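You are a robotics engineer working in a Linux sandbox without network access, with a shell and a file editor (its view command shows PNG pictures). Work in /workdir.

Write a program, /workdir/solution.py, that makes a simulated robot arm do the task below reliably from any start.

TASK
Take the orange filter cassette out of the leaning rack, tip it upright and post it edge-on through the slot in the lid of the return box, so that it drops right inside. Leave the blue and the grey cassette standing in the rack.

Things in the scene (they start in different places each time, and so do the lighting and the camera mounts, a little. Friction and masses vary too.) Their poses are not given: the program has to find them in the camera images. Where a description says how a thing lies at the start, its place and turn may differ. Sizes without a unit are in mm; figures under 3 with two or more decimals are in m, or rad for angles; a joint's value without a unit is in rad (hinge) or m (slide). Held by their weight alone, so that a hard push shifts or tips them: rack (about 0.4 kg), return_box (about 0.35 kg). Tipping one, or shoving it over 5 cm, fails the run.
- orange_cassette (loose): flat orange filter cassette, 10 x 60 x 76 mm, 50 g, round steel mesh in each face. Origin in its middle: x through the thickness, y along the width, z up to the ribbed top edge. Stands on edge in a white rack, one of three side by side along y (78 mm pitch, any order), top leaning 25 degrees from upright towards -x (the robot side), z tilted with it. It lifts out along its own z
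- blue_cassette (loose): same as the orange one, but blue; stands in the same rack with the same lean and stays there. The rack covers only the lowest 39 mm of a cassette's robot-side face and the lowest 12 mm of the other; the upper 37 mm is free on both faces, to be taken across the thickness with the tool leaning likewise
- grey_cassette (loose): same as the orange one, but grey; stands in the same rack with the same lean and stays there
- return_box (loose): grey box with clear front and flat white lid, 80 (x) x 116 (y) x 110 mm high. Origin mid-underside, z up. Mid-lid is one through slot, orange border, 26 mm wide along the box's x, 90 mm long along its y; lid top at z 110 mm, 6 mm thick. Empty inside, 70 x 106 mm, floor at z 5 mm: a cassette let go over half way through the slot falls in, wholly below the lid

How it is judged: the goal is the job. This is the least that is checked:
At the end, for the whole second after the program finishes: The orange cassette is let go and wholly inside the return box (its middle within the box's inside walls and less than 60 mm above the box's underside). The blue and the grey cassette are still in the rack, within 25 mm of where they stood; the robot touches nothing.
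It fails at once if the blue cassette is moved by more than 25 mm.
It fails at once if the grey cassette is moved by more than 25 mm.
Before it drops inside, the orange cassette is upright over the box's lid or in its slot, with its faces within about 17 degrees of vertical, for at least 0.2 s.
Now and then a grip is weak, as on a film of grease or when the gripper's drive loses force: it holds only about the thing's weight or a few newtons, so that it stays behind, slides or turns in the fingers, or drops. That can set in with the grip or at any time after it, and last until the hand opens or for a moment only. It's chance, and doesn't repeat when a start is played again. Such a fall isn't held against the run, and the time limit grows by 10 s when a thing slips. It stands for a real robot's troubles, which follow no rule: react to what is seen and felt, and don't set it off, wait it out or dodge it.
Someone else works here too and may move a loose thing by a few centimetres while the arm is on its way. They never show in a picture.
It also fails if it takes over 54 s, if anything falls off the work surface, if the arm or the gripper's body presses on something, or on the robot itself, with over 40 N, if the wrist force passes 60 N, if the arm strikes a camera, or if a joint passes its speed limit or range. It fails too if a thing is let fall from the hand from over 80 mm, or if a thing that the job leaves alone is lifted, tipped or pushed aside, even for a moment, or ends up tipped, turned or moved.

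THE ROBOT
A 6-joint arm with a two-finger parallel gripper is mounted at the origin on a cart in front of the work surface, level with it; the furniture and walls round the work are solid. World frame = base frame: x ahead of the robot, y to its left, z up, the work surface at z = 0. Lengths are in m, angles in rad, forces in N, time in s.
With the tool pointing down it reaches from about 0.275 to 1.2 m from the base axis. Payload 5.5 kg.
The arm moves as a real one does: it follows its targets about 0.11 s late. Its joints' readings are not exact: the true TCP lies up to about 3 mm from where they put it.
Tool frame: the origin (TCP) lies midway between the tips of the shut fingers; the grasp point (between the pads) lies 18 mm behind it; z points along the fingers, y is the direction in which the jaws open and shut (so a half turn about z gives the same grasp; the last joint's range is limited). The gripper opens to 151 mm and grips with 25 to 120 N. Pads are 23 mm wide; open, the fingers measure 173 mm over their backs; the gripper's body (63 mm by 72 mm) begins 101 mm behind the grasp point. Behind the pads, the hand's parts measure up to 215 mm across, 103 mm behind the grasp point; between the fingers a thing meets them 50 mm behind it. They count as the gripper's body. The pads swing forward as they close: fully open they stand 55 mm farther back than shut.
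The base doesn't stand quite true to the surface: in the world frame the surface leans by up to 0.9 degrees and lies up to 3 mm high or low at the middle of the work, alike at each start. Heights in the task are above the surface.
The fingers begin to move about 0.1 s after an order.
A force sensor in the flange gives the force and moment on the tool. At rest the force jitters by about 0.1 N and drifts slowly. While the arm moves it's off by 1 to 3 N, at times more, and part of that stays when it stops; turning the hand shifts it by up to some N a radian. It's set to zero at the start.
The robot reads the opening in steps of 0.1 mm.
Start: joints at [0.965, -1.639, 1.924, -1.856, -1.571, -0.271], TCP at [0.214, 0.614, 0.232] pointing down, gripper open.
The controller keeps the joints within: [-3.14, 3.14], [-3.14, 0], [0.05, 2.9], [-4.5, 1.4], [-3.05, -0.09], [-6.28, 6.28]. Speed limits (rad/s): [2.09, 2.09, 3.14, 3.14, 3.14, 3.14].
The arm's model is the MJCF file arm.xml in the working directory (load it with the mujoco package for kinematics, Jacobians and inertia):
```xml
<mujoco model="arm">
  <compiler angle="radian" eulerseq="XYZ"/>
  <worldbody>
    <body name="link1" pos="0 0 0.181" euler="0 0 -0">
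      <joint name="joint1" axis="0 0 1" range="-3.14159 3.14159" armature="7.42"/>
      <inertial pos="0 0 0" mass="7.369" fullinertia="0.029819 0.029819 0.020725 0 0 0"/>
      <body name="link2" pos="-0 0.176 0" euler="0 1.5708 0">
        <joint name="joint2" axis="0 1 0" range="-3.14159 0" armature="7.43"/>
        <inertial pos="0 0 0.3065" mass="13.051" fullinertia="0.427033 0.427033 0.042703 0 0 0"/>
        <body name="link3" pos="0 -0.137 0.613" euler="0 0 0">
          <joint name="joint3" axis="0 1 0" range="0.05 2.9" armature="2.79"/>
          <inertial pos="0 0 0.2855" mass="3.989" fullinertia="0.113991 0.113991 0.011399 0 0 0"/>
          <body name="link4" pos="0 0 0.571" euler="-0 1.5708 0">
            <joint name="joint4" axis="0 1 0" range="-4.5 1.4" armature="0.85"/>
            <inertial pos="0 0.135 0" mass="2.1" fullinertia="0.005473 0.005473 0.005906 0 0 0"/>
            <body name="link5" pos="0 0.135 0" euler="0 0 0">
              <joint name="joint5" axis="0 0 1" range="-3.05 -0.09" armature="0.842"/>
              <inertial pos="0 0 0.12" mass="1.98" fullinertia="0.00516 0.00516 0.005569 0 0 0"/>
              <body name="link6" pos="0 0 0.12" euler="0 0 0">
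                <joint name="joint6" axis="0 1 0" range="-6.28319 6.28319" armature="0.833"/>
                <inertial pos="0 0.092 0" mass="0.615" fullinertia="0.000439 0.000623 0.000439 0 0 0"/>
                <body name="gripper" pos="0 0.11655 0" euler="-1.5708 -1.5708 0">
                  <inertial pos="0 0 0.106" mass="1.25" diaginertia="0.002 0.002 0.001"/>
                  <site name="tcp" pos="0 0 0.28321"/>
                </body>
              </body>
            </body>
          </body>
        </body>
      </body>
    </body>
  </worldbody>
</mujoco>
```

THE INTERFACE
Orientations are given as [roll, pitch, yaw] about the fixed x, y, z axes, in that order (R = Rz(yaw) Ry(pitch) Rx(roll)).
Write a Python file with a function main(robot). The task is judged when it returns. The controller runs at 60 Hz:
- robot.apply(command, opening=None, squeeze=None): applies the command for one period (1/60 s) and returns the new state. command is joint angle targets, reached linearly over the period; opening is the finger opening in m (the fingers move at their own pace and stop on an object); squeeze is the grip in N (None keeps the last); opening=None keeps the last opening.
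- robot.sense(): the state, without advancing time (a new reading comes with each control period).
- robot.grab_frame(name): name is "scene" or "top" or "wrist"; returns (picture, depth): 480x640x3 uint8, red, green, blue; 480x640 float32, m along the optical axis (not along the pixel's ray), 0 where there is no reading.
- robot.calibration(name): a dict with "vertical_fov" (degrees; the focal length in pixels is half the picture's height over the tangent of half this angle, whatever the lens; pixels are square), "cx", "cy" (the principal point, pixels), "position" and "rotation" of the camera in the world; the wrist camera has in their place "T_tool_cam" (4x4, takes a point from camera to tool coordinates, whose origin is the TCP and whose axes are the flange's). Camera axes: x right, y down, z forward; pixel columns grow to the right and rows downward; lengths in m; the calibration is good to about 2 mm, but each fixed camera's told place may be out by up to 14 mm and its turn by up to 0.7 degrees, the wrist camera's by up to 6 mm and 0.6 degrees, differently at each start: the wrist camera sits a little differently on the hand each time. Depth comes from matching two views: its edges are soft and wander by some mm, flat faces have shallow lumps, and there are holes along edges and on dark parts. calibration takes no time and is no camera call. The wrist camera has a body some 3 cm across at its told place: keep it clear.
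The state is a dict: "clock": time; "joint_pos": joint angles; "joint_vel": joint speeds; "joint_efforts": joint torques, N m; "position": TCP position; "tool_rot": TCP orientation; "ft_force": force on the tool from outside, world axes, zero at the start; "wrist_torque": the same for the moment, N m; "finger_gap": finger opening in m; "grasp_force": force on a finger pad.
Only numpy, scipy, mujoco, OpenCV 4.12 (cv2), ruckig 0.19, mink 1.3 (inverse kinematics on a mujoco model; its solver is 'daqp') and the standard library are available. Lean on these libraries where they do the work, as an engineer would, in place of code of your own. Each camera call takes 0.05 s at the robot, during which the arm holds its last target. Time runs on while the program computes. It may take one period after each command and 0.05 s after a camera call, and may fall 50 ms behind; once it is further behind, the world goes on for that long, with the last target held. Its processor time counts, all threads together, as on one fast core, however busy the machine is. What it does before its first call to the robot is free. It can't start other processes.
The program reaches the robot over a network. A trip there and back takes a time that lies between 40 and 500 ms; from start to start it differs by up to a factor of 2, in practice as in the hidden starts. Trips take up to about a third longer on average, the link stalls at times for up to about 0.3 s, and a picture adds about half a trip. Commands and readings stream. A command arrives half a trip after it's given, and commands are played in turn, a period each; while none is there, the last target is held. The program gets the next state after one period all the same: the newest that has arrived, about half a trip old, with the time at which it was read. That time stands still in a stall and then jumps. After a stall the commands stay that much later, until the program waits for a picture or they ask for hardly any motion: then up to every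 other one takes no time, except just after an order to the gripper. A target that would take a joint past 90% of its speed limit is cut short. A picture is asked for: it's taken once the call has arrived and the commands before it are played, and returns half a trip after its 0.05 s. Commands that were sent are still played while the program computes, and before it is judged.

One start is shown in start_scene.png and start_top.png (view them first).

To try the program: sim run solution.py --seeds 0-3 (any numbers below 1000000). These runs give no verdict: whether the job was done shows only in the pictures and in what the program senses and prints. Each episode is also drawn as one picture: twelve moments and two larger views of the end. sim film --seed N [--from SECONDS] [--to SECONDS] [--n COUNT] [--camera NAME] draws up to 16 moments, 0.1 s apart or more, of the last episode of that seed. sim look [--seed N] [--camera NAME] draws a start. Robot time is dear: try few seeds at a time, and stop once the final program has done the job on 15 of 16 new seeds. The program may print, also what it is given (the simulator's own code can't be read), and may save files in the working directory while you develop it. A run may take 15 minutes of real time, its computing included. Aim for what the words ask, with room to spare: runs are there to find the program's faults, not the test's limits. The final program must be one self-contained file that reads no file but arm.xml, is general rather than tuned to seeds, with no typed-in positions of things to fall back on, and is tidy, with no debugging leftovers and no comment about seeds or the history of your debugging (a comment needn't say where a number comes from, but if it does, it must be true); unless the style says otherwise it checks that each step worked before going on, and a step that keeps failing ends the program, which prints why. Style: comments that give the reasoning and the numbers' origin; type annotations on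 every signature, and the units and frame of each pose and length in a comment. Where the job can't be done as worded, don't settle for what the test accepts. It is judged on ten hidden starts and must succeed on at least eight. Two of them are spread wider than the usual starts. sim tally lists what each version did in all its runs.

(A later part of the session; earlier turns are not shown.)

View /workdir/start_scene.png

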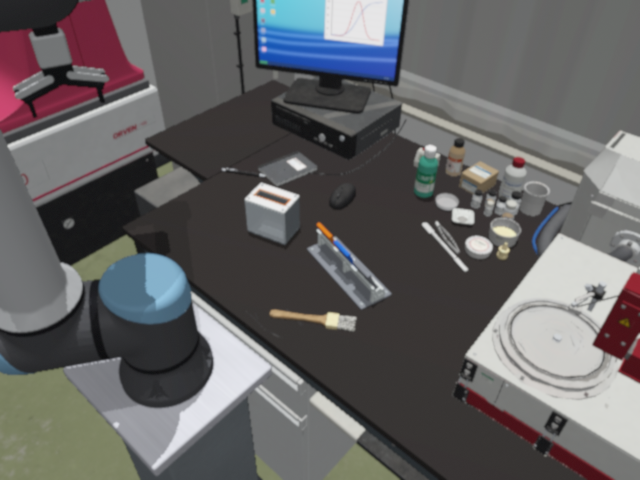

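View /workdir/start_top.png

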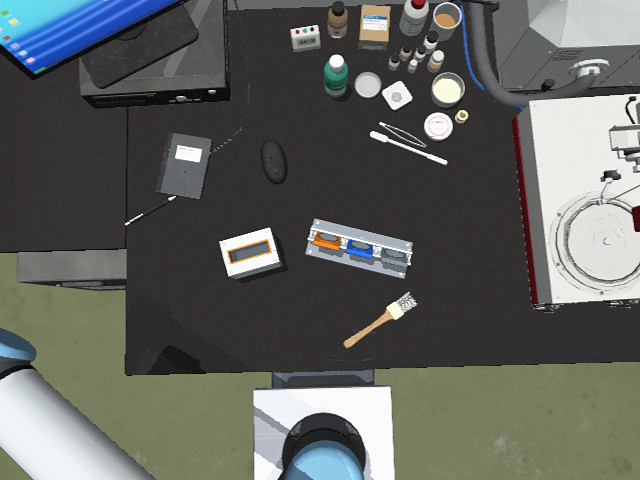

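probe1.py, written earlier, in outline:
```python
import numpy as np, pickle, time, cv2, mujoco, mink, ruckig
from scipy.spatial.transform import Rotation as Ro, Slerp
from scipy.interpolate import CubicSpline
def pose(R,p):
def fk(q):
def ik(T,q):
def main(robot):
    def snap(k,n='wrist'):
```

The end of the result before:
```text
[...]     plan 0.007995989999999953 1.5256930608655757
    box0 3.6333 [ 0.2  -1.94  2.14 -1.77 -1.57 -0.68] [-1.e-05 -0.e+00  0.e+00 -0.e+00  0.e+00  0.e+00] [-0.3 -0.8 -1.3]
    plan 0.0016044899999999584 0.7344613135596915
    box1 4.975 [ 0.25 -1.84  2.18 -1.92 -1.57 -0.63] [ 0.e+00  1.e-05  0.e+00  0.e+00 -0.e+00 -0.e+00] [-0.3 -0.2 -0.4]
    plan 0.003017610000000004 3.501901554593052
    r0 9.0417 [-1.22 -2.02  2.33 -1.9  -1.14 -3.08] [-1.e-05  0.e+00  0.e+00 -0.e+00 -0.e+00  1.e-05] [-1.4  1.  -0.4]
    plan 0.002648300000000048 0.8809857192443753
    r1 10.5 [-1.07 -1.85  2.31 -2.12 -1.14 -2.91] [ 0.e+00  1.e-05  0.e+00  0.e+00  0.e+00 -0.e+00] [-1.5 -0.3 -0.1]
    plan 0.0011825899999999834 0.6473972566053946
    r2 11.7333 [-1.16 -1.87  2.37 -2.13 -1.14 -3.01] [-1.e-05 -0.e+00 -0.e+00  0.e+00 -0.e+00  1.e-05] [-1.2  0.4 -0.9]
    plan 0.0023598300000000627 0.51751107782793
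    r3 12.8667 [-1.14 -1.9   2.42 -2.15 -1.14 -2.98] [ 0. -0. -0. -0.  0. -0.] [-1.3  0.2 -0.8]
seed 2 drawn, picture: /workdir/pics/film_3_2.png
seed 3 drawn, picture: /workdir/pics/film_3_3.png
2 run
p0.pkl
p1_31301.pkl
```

```bash
cd /workdir; cat > v1.py <<'E'
import pickle,numpy as np,cv2
o=pickle.load(open('d/p1_31301.pkl','rb'))
print(o['fing'][1],o['top'][1])
ks=['box0','box1','r0','r1','r2','r3']
A=[o[k][0][0][...,::-1] for k in ks]
cv2.imwrite('m.png',np.vstack([np.hstack(A[:3]),np.hstack(A[3:])]))
A=[]
for k in ks:
    d=o[k][0][1]; zz=cv2.applyColorMap(np.clip((d-.2)/.25*255,0,255).astype('u1'),cv2.COLORMAP_JET); zz[d==0]=0;A.append(zz)
cv2.imwrite('m2.png',np.vstack([np.hstack(A[:3]),np.hstack(A[3:])]))
E
python v1.py
```

View /workdir/m.png

View /workdir/m2.png

View /workdir/pics/film_3_3.png

```text
{'vertical_fov': 69.88826922031768, 'cx': 325.23797936299184, 'cy': 239.568014197482, 'T_tool_cam': array([[-5.55728813e-05, -9.52227765e-01, -3.05388738e-01,
         8.11895057e-02],
       [ 9.99999998e-01, -6.44839953e-05,  1.90922873e-05,
         3.72704548e-03],
       [-3.78728920e-05, -3.05388736e-01,  9.52227766e-01,
        -2.23722745e-01],
       [ 0.00000000e+00,  0.00000000e+00,  0.00000000e+00,
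         1.00000000e+00]])} {'vertical_fov': 44.46098141376042, 'cx': 313.0148379438754, 'cy': 237.59761928890805, 'position': array([ 0.34536212, -0.02152654,  1.39309962]), 'rotation': array([-3.04225843,  0.0066907 , -1.58295104])}
```

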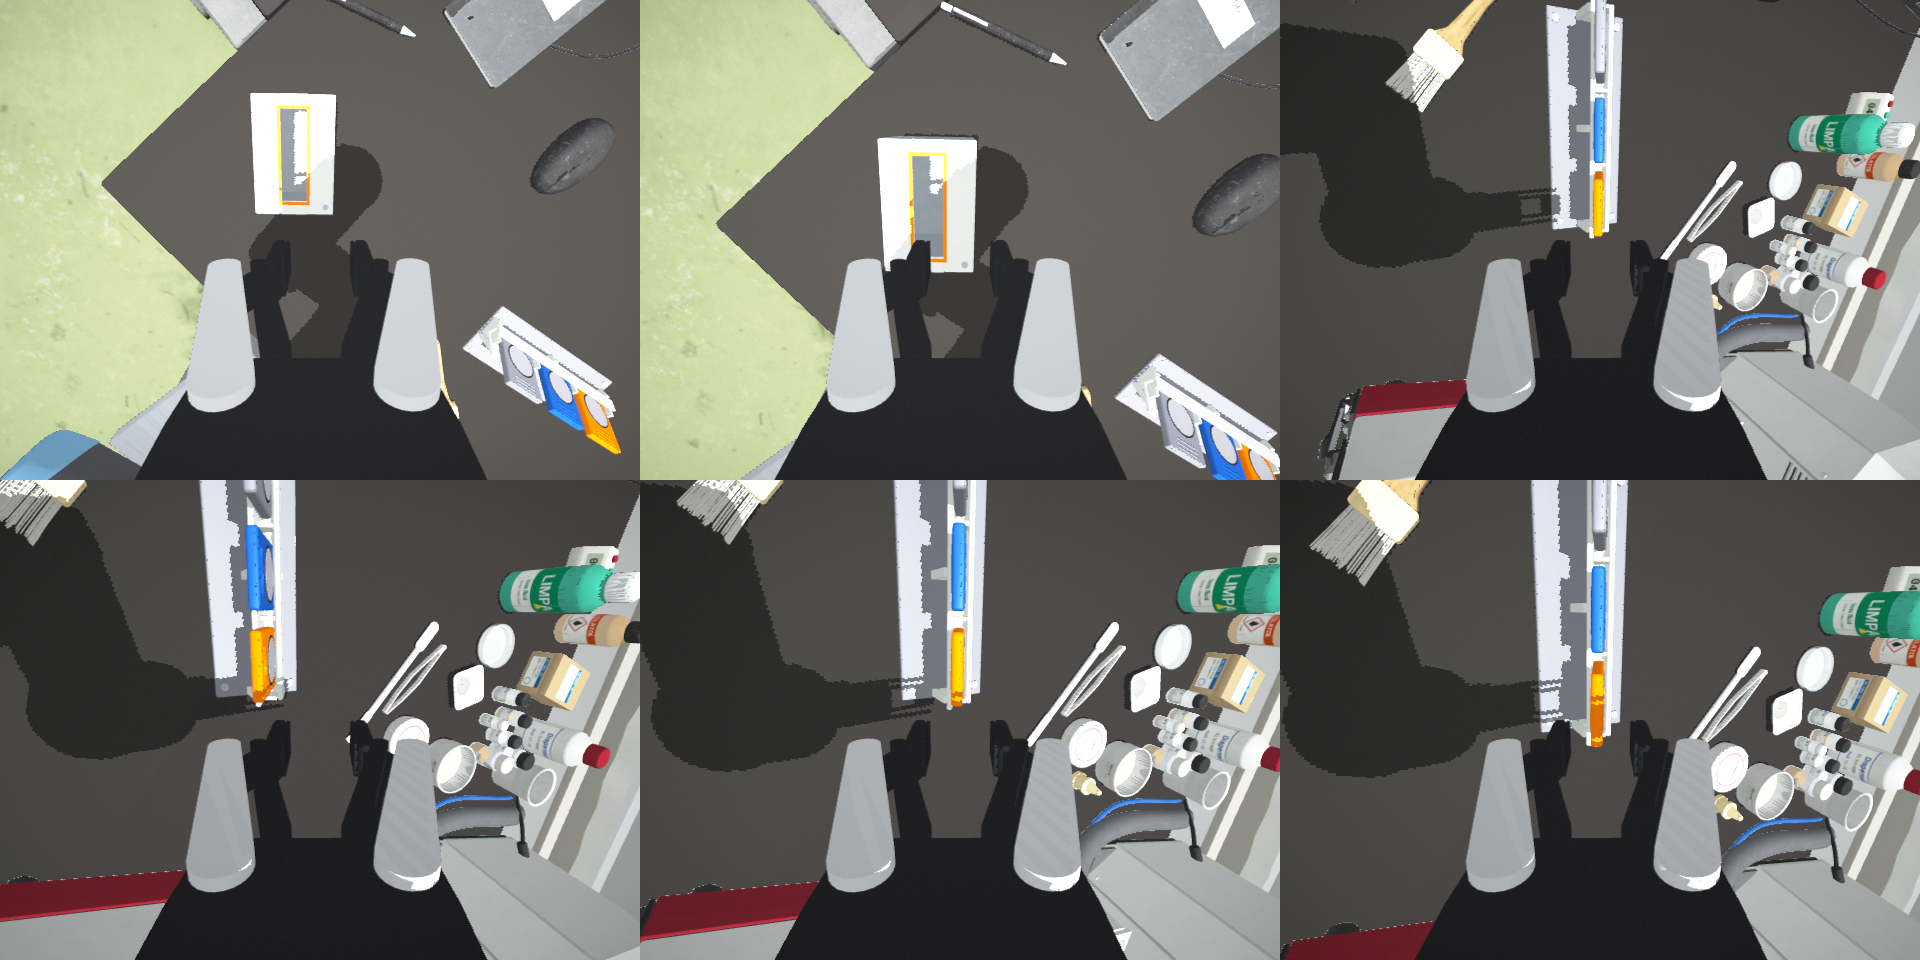

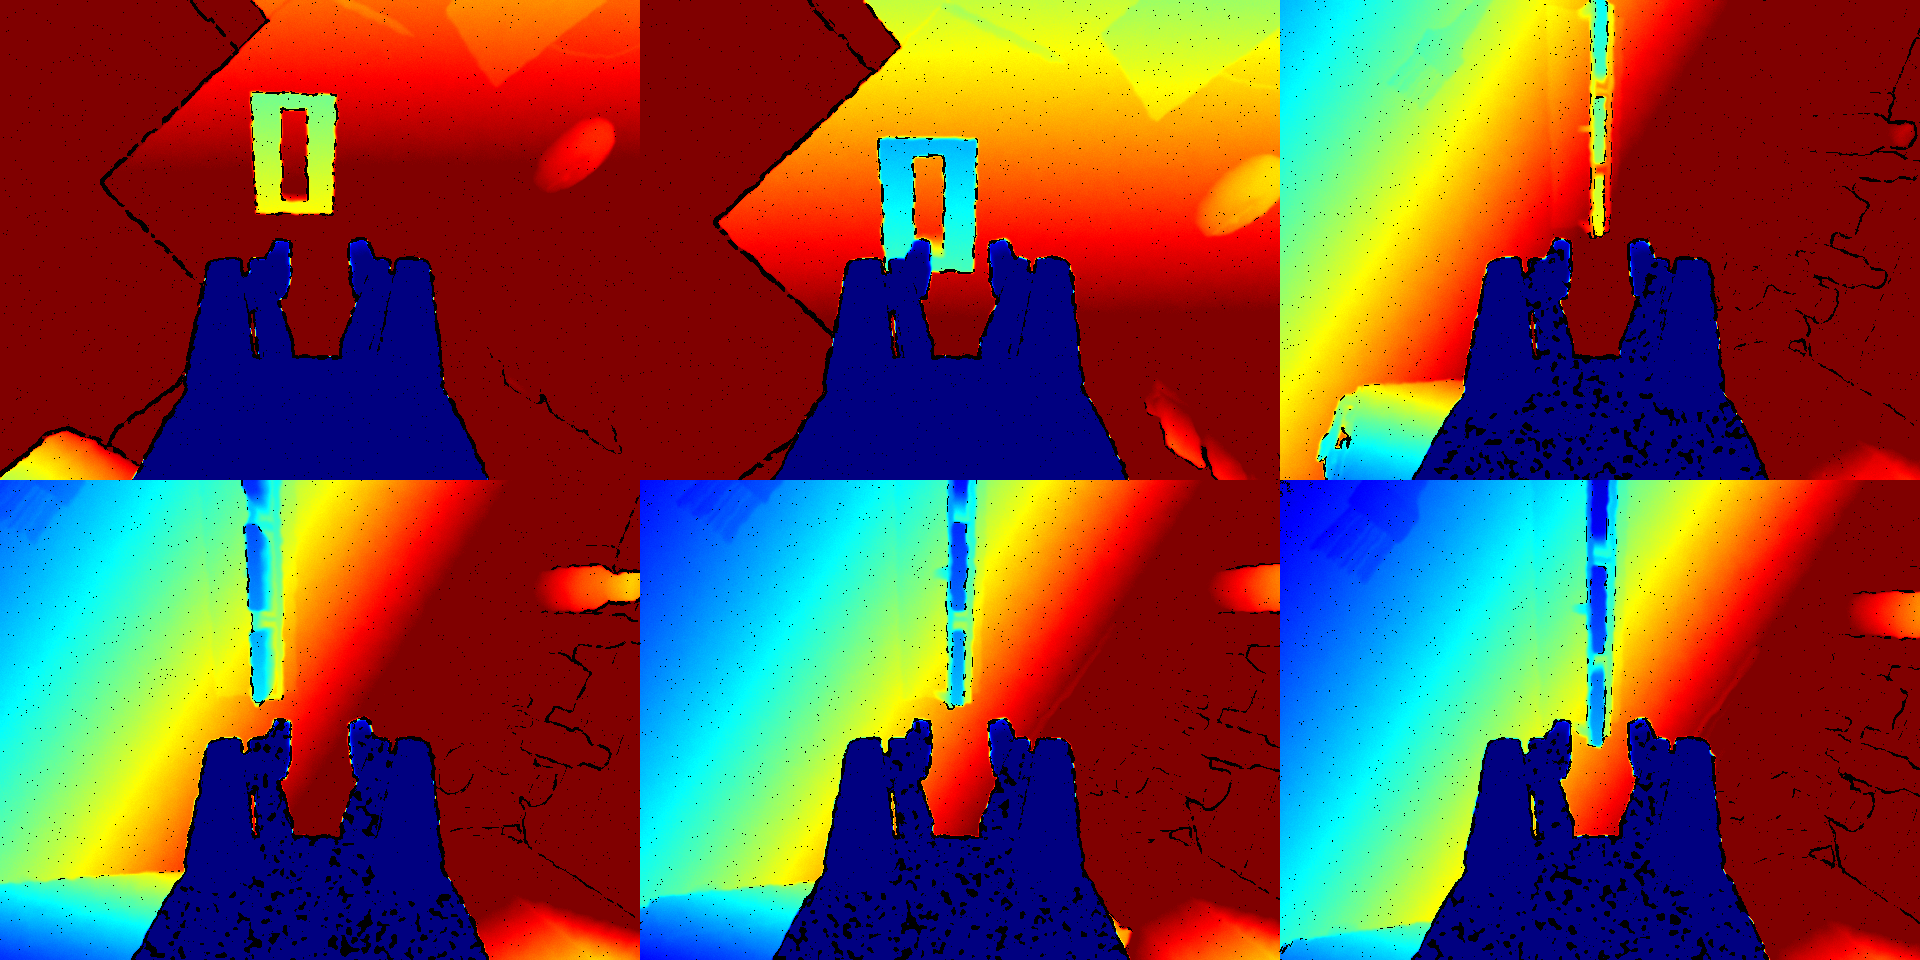

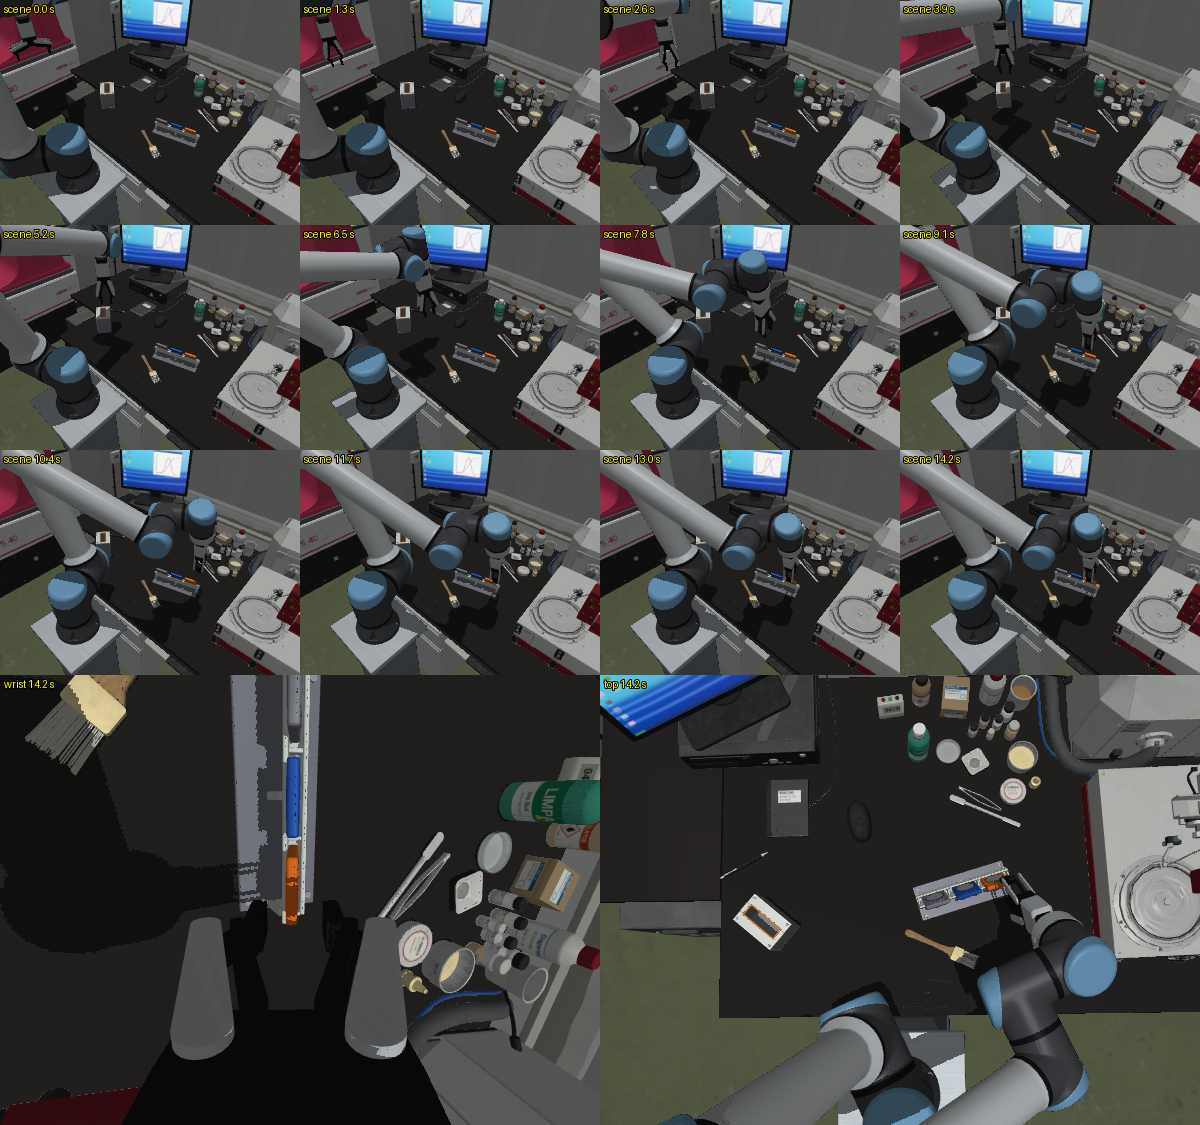

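```bash
cd /workdir; cat > v2.py <<'E'
import pickle,numpy as np,cv2
from probe1 import fk
import matplotlib
E
python -c "import matplotlib" ; cat > v2.py <<'E'
import pickle,numpy as np,cv2
from probe1 import fk
np.set_printoptions(precision=4,suppress=True,linewidth=150)
o=pickle.load(open('d/p1_31301.pkl','rb')); p=pickle.load(open('d/p0.pkl','rb'))
c=o['fing'][1];f=240/np.tan(np.radians(c['vertical_fov'])/2);v,u=np.mgrid[:480,:640];X=c['T_tool_cam']
def cl(d,T): return np.dstack([(u-c['cx'])/f*d,(v-c['cy'])/f*d,d])@T[:3,:3].T+T[:3,3]
for k in ['box0','box1','r0','r1','r2','r3']:
    (im,d),_,s,q=o[k];T=fk(q);P=cl(d,T@X);h=cv2.cvtColor(im,cv2.COLOR_RGB2HSV)
    m=(d>0)&(abs(P[...,2])<.012)&(h[...,2]<110);A=P[m];w=np.linalg.lstsq(np.c_[A[:,:2]-[.5,0],np.ones(len(A))],A[:,2],rcond=None)[0]
    print(k,'table',w,np.std(np.c_[A[:,:2]-[.5,0],np.ones(len(A))]@w-A[:,2]))
    if k[0]=='b':
        m=(d>.2)&(abs(P[...,2]-.11)<.01)&(h[...,2]>170);print('lid',np.median(P[m],0),P[m][:,2].std(),cv2.minAreaRect(P[m][:,:2].astype('f4')*1000))
    else:
        Pt=cl(d,X)
        for nm,m in(('o',(h[...,0]>5)&(h[...,0]<33)&(h[...,1]>170)),('b',(h[...,0]>95)&(h[...,0]<125)&(h[...,1]>140))):
            m&=(d>0)&(P[...,2]>.06)&(abs(Pt[...,1])<.07);e=cv2.erode(m.astype('u1'),np.ones((5,5)))>0
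            print(nm,np.median(P[e],0),'tool',np.percentile(Pt[e],[10,50,90],axis=0).T.ravel())
ims=[]
for fr in (p['wrist'][0],o['open'][0],p['w2'],o['fing'][0],p['w3']):
    im,d=fr;P=cl(d,X);m=(d>0)&(d<.3)
    A=P[m]; can=np.zeros((500,900,3),'u1')
    col=cv2.applyColorMap(np.clip((A[:,0]+.01)/.05*255,0,255).astype('u1'),cv2.COLORMAP_JET)[:,0]
    for a,b in zip(A,col):
        y,x=int(40-a[2]*3000),int(450+a[1]*3000)
        if 0<=y<500 and 0<=x<900: can[y,x]=b
    cv2.line(can,(450,0),(450,499),(255,255,255));cv2.line(can,(0,40),(899,40),(255,255,255));ims.append(can)
    g=m&(P[...,0]>.015)&(P[...,2]>-.13)&(P[...,2]<-.04)&(im.min(2)>120)
    for sg in(-1,1):
        e=cv2.erode((g&(P[...,1]*sg>0)).astype('u1'),np.ones((9,9)))>0;B=P[e];print('link',B.mean(0),np.linalg.lstsq(np.c_[B[:,1:]-[0,-.08],np.ones(len(B))],B[:,0],rcond=None)[0])
ims.append(ims[0]*0)
cv2.imwrite('m.png',np.vstack([np.hstack(ims[i:i+2]) for i in (0,2,4)]))
cv2.imwrite('m2.png',cv2.resize(np.vstack([np.hstack([x[220:380,220:420,::-1] for x in(p['w2'][0],p['w3'][0],o['fing'][0][0])]),np.hstack([x[120:280,220:420,::-1] for x in(o['r3'][0][0],o['r1'][0][0],o['box1'][0][0])])]),None,fx=3,fy=3,interpolation=cv2.INTER_NEAREST))
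E
python v2.py
```

View /workdir/m.png

View /workdir/m2.png

```text
box0 table [-0.0047  0.0041  0.0035] 0.0012212274054257573
lid [0.43   0.3254 0.1152] 0.002543750059745944 ((229.30023193359375, 268.4618225097656), (547.8779907226562, 129.29641723632812), 15.133377075195312)
box1 table [-0.0043  0.0042  0.0037] 0.001213280501805553
lid [0.4333 0.3299 0.1154] 0.0024543308357869876 ((384.8995056152344, 296.21112060546875), (230.4803466796875, 109.43028259277344), 32.876487731933594)
r0 table [-0.0097  0.0035  0.0009] 0.001382376352796715
o [ 0.5023 -0.243   0.092 ] tool [-0.0118  0.0101  0.0306 -0.0058 -0.0036 -0.0016  0.1175  0.1185  0.1196]
b [ 0.484  -0.1766  0.0925] tool [ 0.0584  0.0789  0.0958 -0.005  -0.0023 -0.0003  0.1175  0.1185  0.1198]
r1 table [-0.009   0.0027  0.0012] 0.0013026381581778448
o [ 0.5073 -0.2447  0.0928] tool [ 0.016   0.0371  0.0594 -0.0538 -0.05   -0.0472  0.0574  0.0587  0.067 ]
b [ 0.4878 -0.1737  0.093 ] tool [ 0.0876  0.111   0.1327 -0.0525 -0.0486 -0.0465  0.0576  0.059   0.0708]
r2 table [-0.0092  0.0026  0.0008] 0.001300240242727812
o [ 0.5048 -0.2478  0.0924] tool [ 0.0149  0.0346  0.057  -0.0052 -0.0027 -0.0004  0.0478  0.0487  0.0497]
b [ 0.4833 -0.1706  0.0928] tool [ 0.0942  0.1147  0.1333 -0.0043 -0.0016  0.0014  0.0477  0.0486  0.0497]
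r3 table [-0.0093  0.0026  0.0009] 0.001283484299616876
o [ 0.5035 -0.2446  0.0922] tool [-0.0137  0.0082  0.0324 -0.0057 -0.0029 -0.0004  0.0326  0.0336  0.0353]
b [ 0.4838 -0.1731  0.0929] tool [ 0.0597  0.0822  0.1026 -0.0043 -0.0016  0.0008  0.0326  0.0335  0.0346]
link [ 0.0177 -0.0954 -0.1241] [-0.0038 -0.0581  0.0147]
link [ 0.0181  0.0883 -0.1242] [ 0.0008 -0.0322  0.0166]
link [ 0.0208 -0.0917 -0.1247] [-0.011  -0.116   0.0146]
link [ 0.0208  0.0924 -0.1245] [-0.0157 -0.0905  0.0182]
link [ 0.0177 -0.0352 -0.1092] [-0.0349 -0.0122  0.0162]
link [ 0.0179  0.0285 -0.1053] [-0.0041 -0.0011  0.018 ]
link [ 0.0207 -0.0349 -0.1065] [-0.0121 -0.0055  0.0201]
link [ 0.0207  0.0362 -0.1069] [-0.0067 -0.0052  0.0208]
link [ 0.0177 -0.0271 -0.1067] [ 0.0146 -0.0005  0.0181]
link [ 0.0181  0.0196 -0.1039] [ 0.0081 -0.0009  0.0179]
Traceback (most recent call last):
  File "<string>", line 1, in <module>
    import matplotlib
ModuleNotFoundError: No module named 'matplotlib'
```

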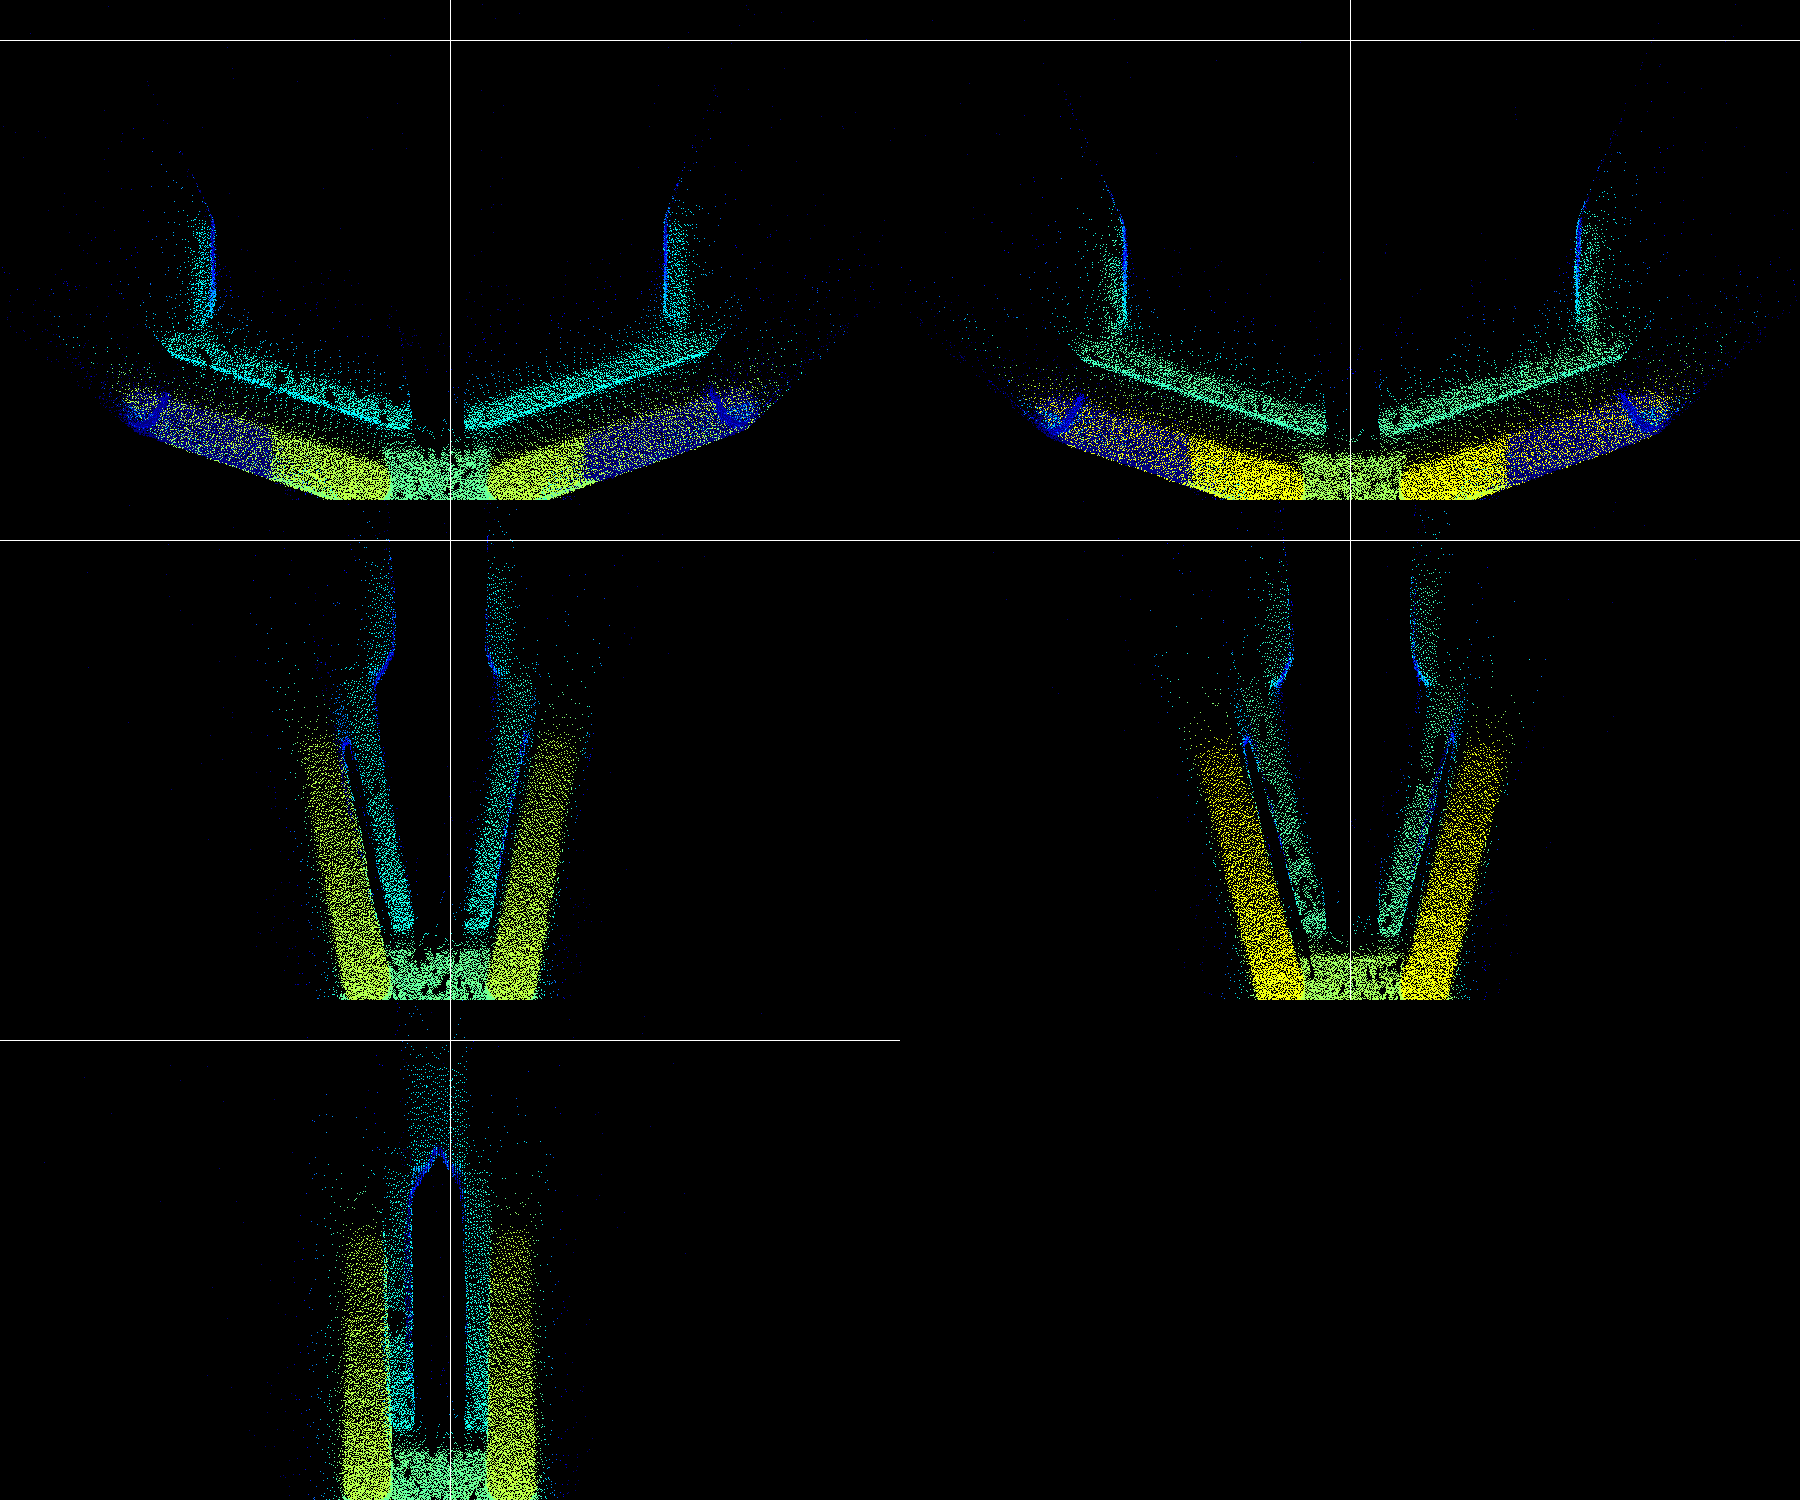

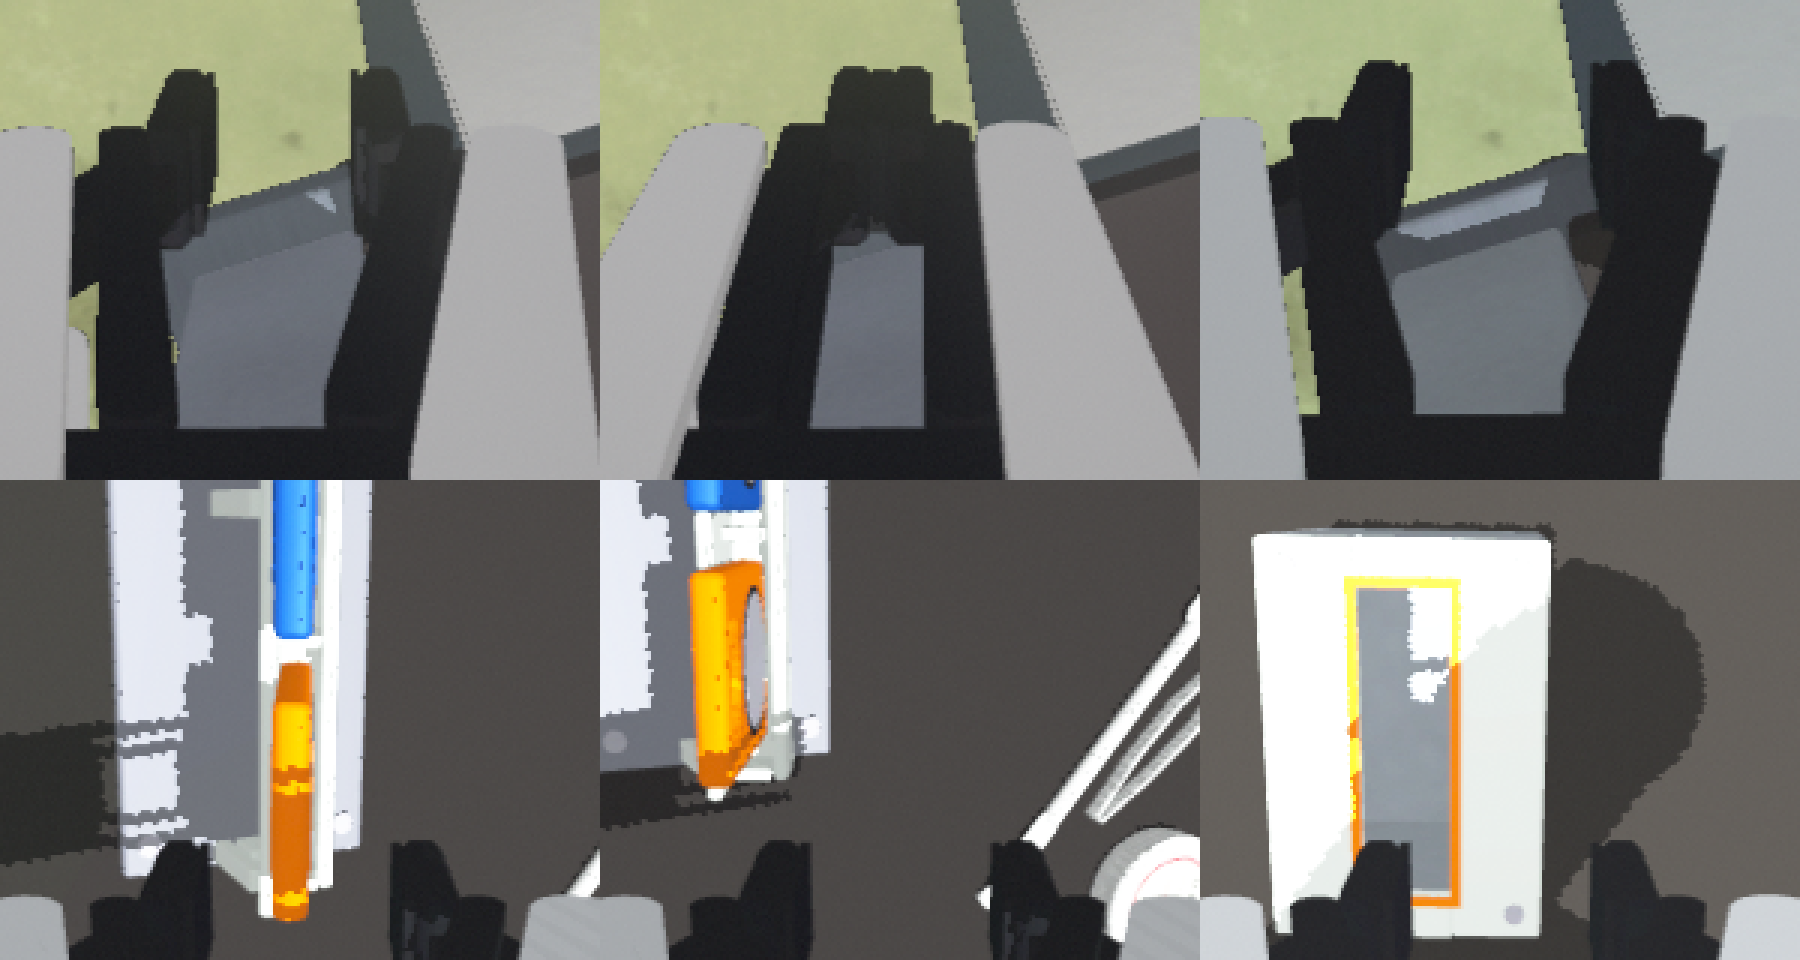

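```bash
cd /workdir; for s in 11 12 13 14 15 16 17 18; do sim look --seed $s --camera top >/dev/null; done; cat > v3.py <<'E'
import pickle,numpy as np,cv2,glob
from scipy.spatial.transform import Rotation as Ro
o=pickle.load(open('d/p1_31301.pkl','rb'))
def rep(n,im):
    h=cv2.cvtColor(im,cv2.COLOR_RGB2HSV);m=(h[...,0]>=5)&(h[...,0]<=33)&(h[...,1]>110)&(h[...,2]>60)
    k,l,st,ce=cv2.connectedComponentsWithStats(m.astype('u1'))
    print(n,[(tuple(ce[i].astype(int).tolist()),int(st[i,4]),np.median(h[l==i],0).astype(int).tolist(),int((h[l==i][:,1]>175).sum())) for i in range(1,k) if st[i,4]>80 and (h[l==i][:,1]>160).sum()>3])
for i in list(range(1,9))+list(range(11,19)): rep(i,cv2.imread(f'pics/look_{i}.png')[...,::-1].copy())
for k in ['top','box0','box1','r0','r1','r3']: rep(k,o[k][0][0])
r=[]
for n in('top','scene'):
    (im,d),c=o[n][:2];f=240/np.tan(np.radians(c['vertical_fov'])/2);v,u=np.mgrid[:480,:640]
    P=np.dstack([(u-c['cx'])/f*d,(v-c['cy'])/f*d,d])@Ro.from_euler('xyz',c['rotation']).as_matrix().T+c['position']
    dm=cv2.medianBlur(d,5);k=np.ones((5,5));ok=(cv2.dilate(dm,k)-cv2.erode(dm,k)<.04*d)&(d>0)
    A=P[ok];A=A[np.argsort(A[:,2])];G=np.full((160,180),-1.)
    i=((1.3-A[:,0])*100).astype(int);j=((.9-A[:,1])*100).astype(int);g=(i>=0)&(i<160)&(j>=0)&(j<180);G[i[g],j[g]]=A[g,2]
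    z=cv2.applyColorMap(np.clip((G+.05)/.65*255,0,255).astype('u1'),cv2.COLORMAP_JET);z[G==-1]=0;z=cv2.resize(z,None,fx=5,fy=5,interpolation=0)
    for x in range(0,13,2):cv2.line(z,(440,650-x*50),(460,650-x*50),(255,255,255))
    r.append(z)
cv2.imwrite('m.png',np.hstack(r))
I=[cv2.imread(f'pics/look_{i}.png') for i in range(11,19)]
cv2.imwrite('m2.png',np.vstack([np.hstack([i[100:400,80:520] for i in I[k:k+4]]) for k in (0,4)]))
E
python v3.py
```

View /workdir/m.png

View /workdir/m2.png

```text
1 [((329, 248), 293, [13, 213, 203], 257), ((208, 283), 175, [15, 179, 253], 97)]
2 [((392, 200), 254, [13, 212, 214], 221), ((180, 230), 149, [17, 162, 255], 47)]
3 [((417, 218), 293, [12, 211, 200], 256), ((172, 255), 160, [14, 166, 255], 58)]
4 [((334, 197), 221, [14, 208, 220], 192), ((207, 260), 157, [18, 154, 247], 40)]
5 [((227, 199), 145, [17, 155, 249], 49), ((402, 202), 205, [14, 209, 231], 182)]
6 [((359, 207), 231, [12, 197, 200], 204), ((144, 227), 155, [17, 160, 238], 56)]
7 [((424, 183), 225, [14, 208, 227], 199), ((139, 278), 158, [17, 167, 249], 60)]
8 [((405, 224), 251, [13, 209, 210], 212), ((184, 237), 177, [19, 159, 247], 48)]
11 [((467, 236), 254, [13, 212, 222], 221), ((169, 259), 164, [13, 184, 246], 94)]
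12 [((369, 237), 245, [13, 211, 212], 219), ((176, 265), 160, [16, 161, 249], 54)]
13 [((224, 197), 164, [15, 156, 252], 34), ((387, 207), 266, [12, 201, 207], 226)]
14 [((369, 235), 273, [13, 210, 162], 243), ((210, 249), 148, [14, 171, 250], 63)]
15 [((410, 210), 215, [13, 195, 226], 187), ((243, 263), 134, [18, 148, 244], 4)]
16 [((379, 171), 191, [13, 211, 237], 170), ((213, 216), 158, [15, 176, 245], 82)]
17 [((268, 219), 147, [14, 161, 250], 26), ((430, 212), 282, [11, 206, 186], 247)]
18 [((246, 203), 154, [15, 168, 255], 63), ((428, 240), 257, [13, 210, 206], 223)]
top [((417, 218), 295, [12, 211, 200], 259), ((172, 255), 159, [14, 166, 255], 61)]
box0 [((291, 157), 575, [30, 150, 255], 136), ((596, 426), 1008, [19, 255, 254], 947)]
box1 [((289, 202), 835, [16, 158, 247], 318), ((607, 463), 356, [15, 245, 242], 332)]
r0 [((591, 164), 185, [7, 159, 170], 66), ((318, 203), 667, [24, 255, 255], 595)]
r1 [((593, 148), 228, [7, 166, 165], 102), ((260, 182), 1389, [19, 255, 254], 1290)]
r3 [((632, 173), 215, [7, 180, 164], 114), ((316, 223), 1110, [15, 246, 219], 1041)]
```

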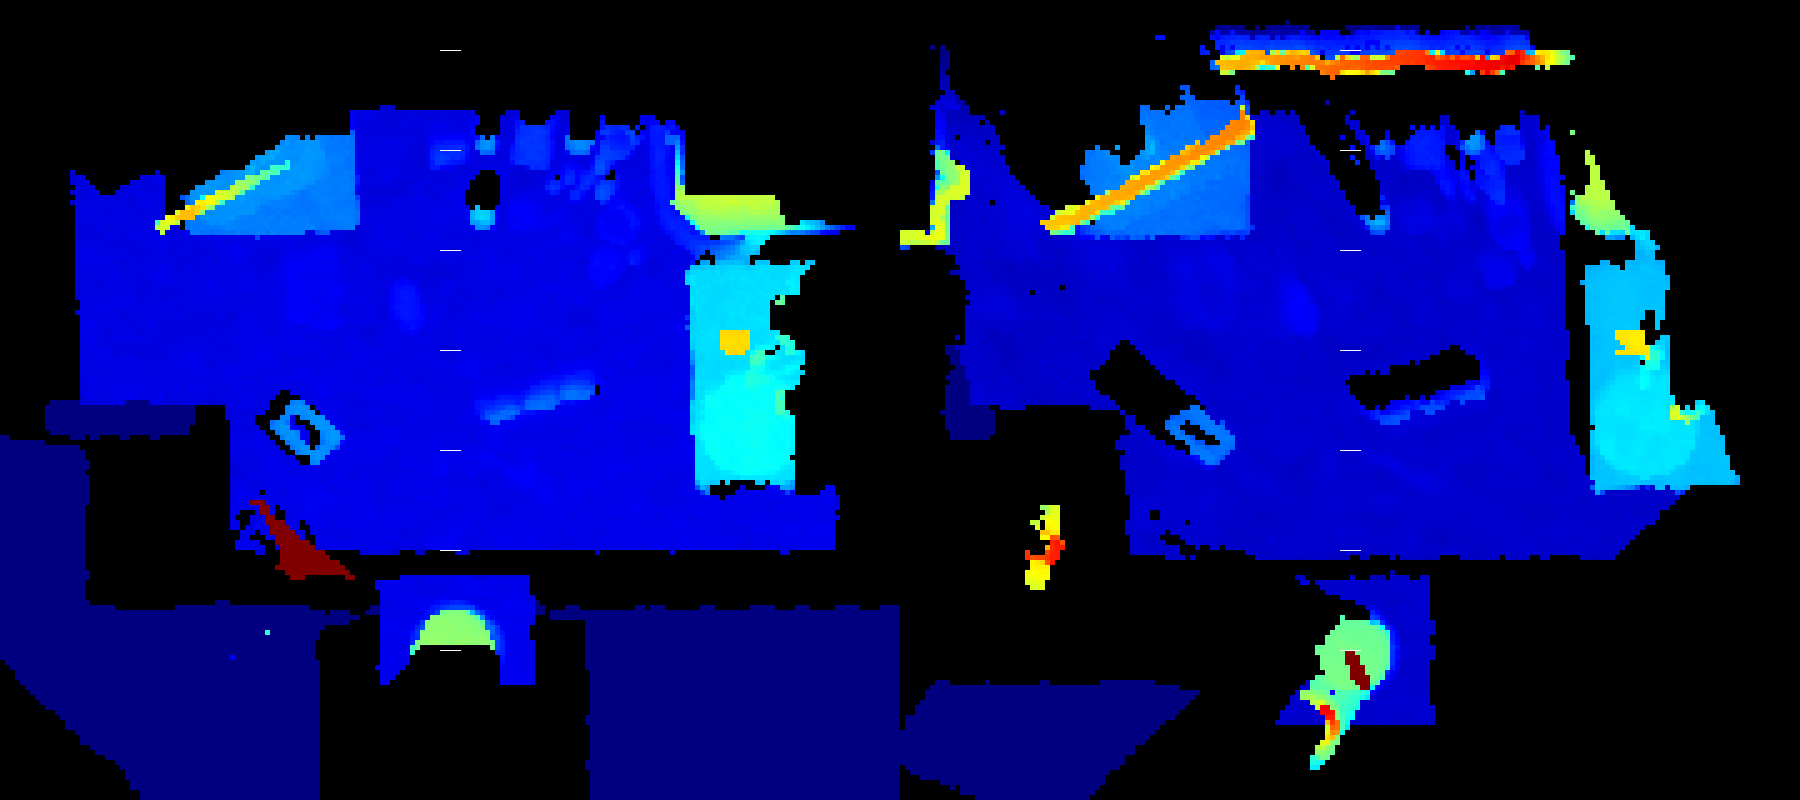

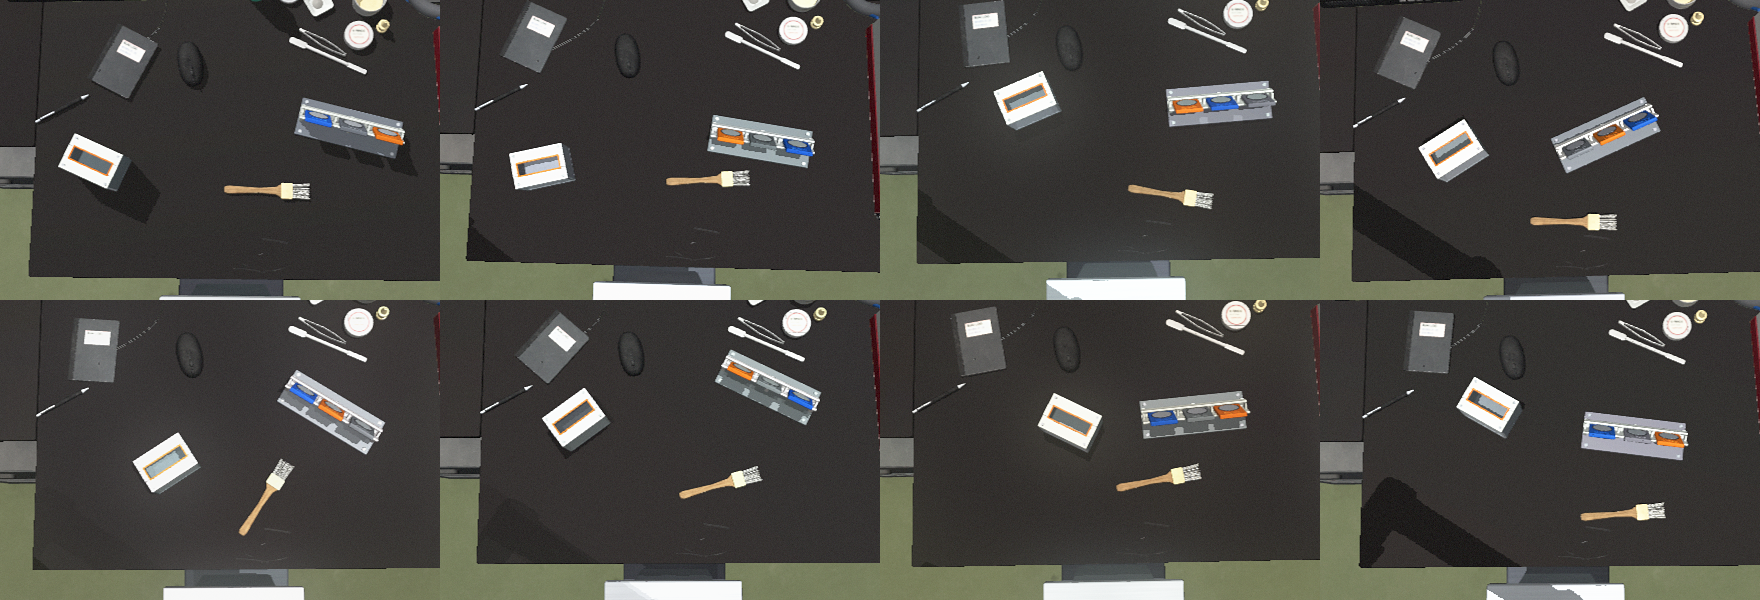

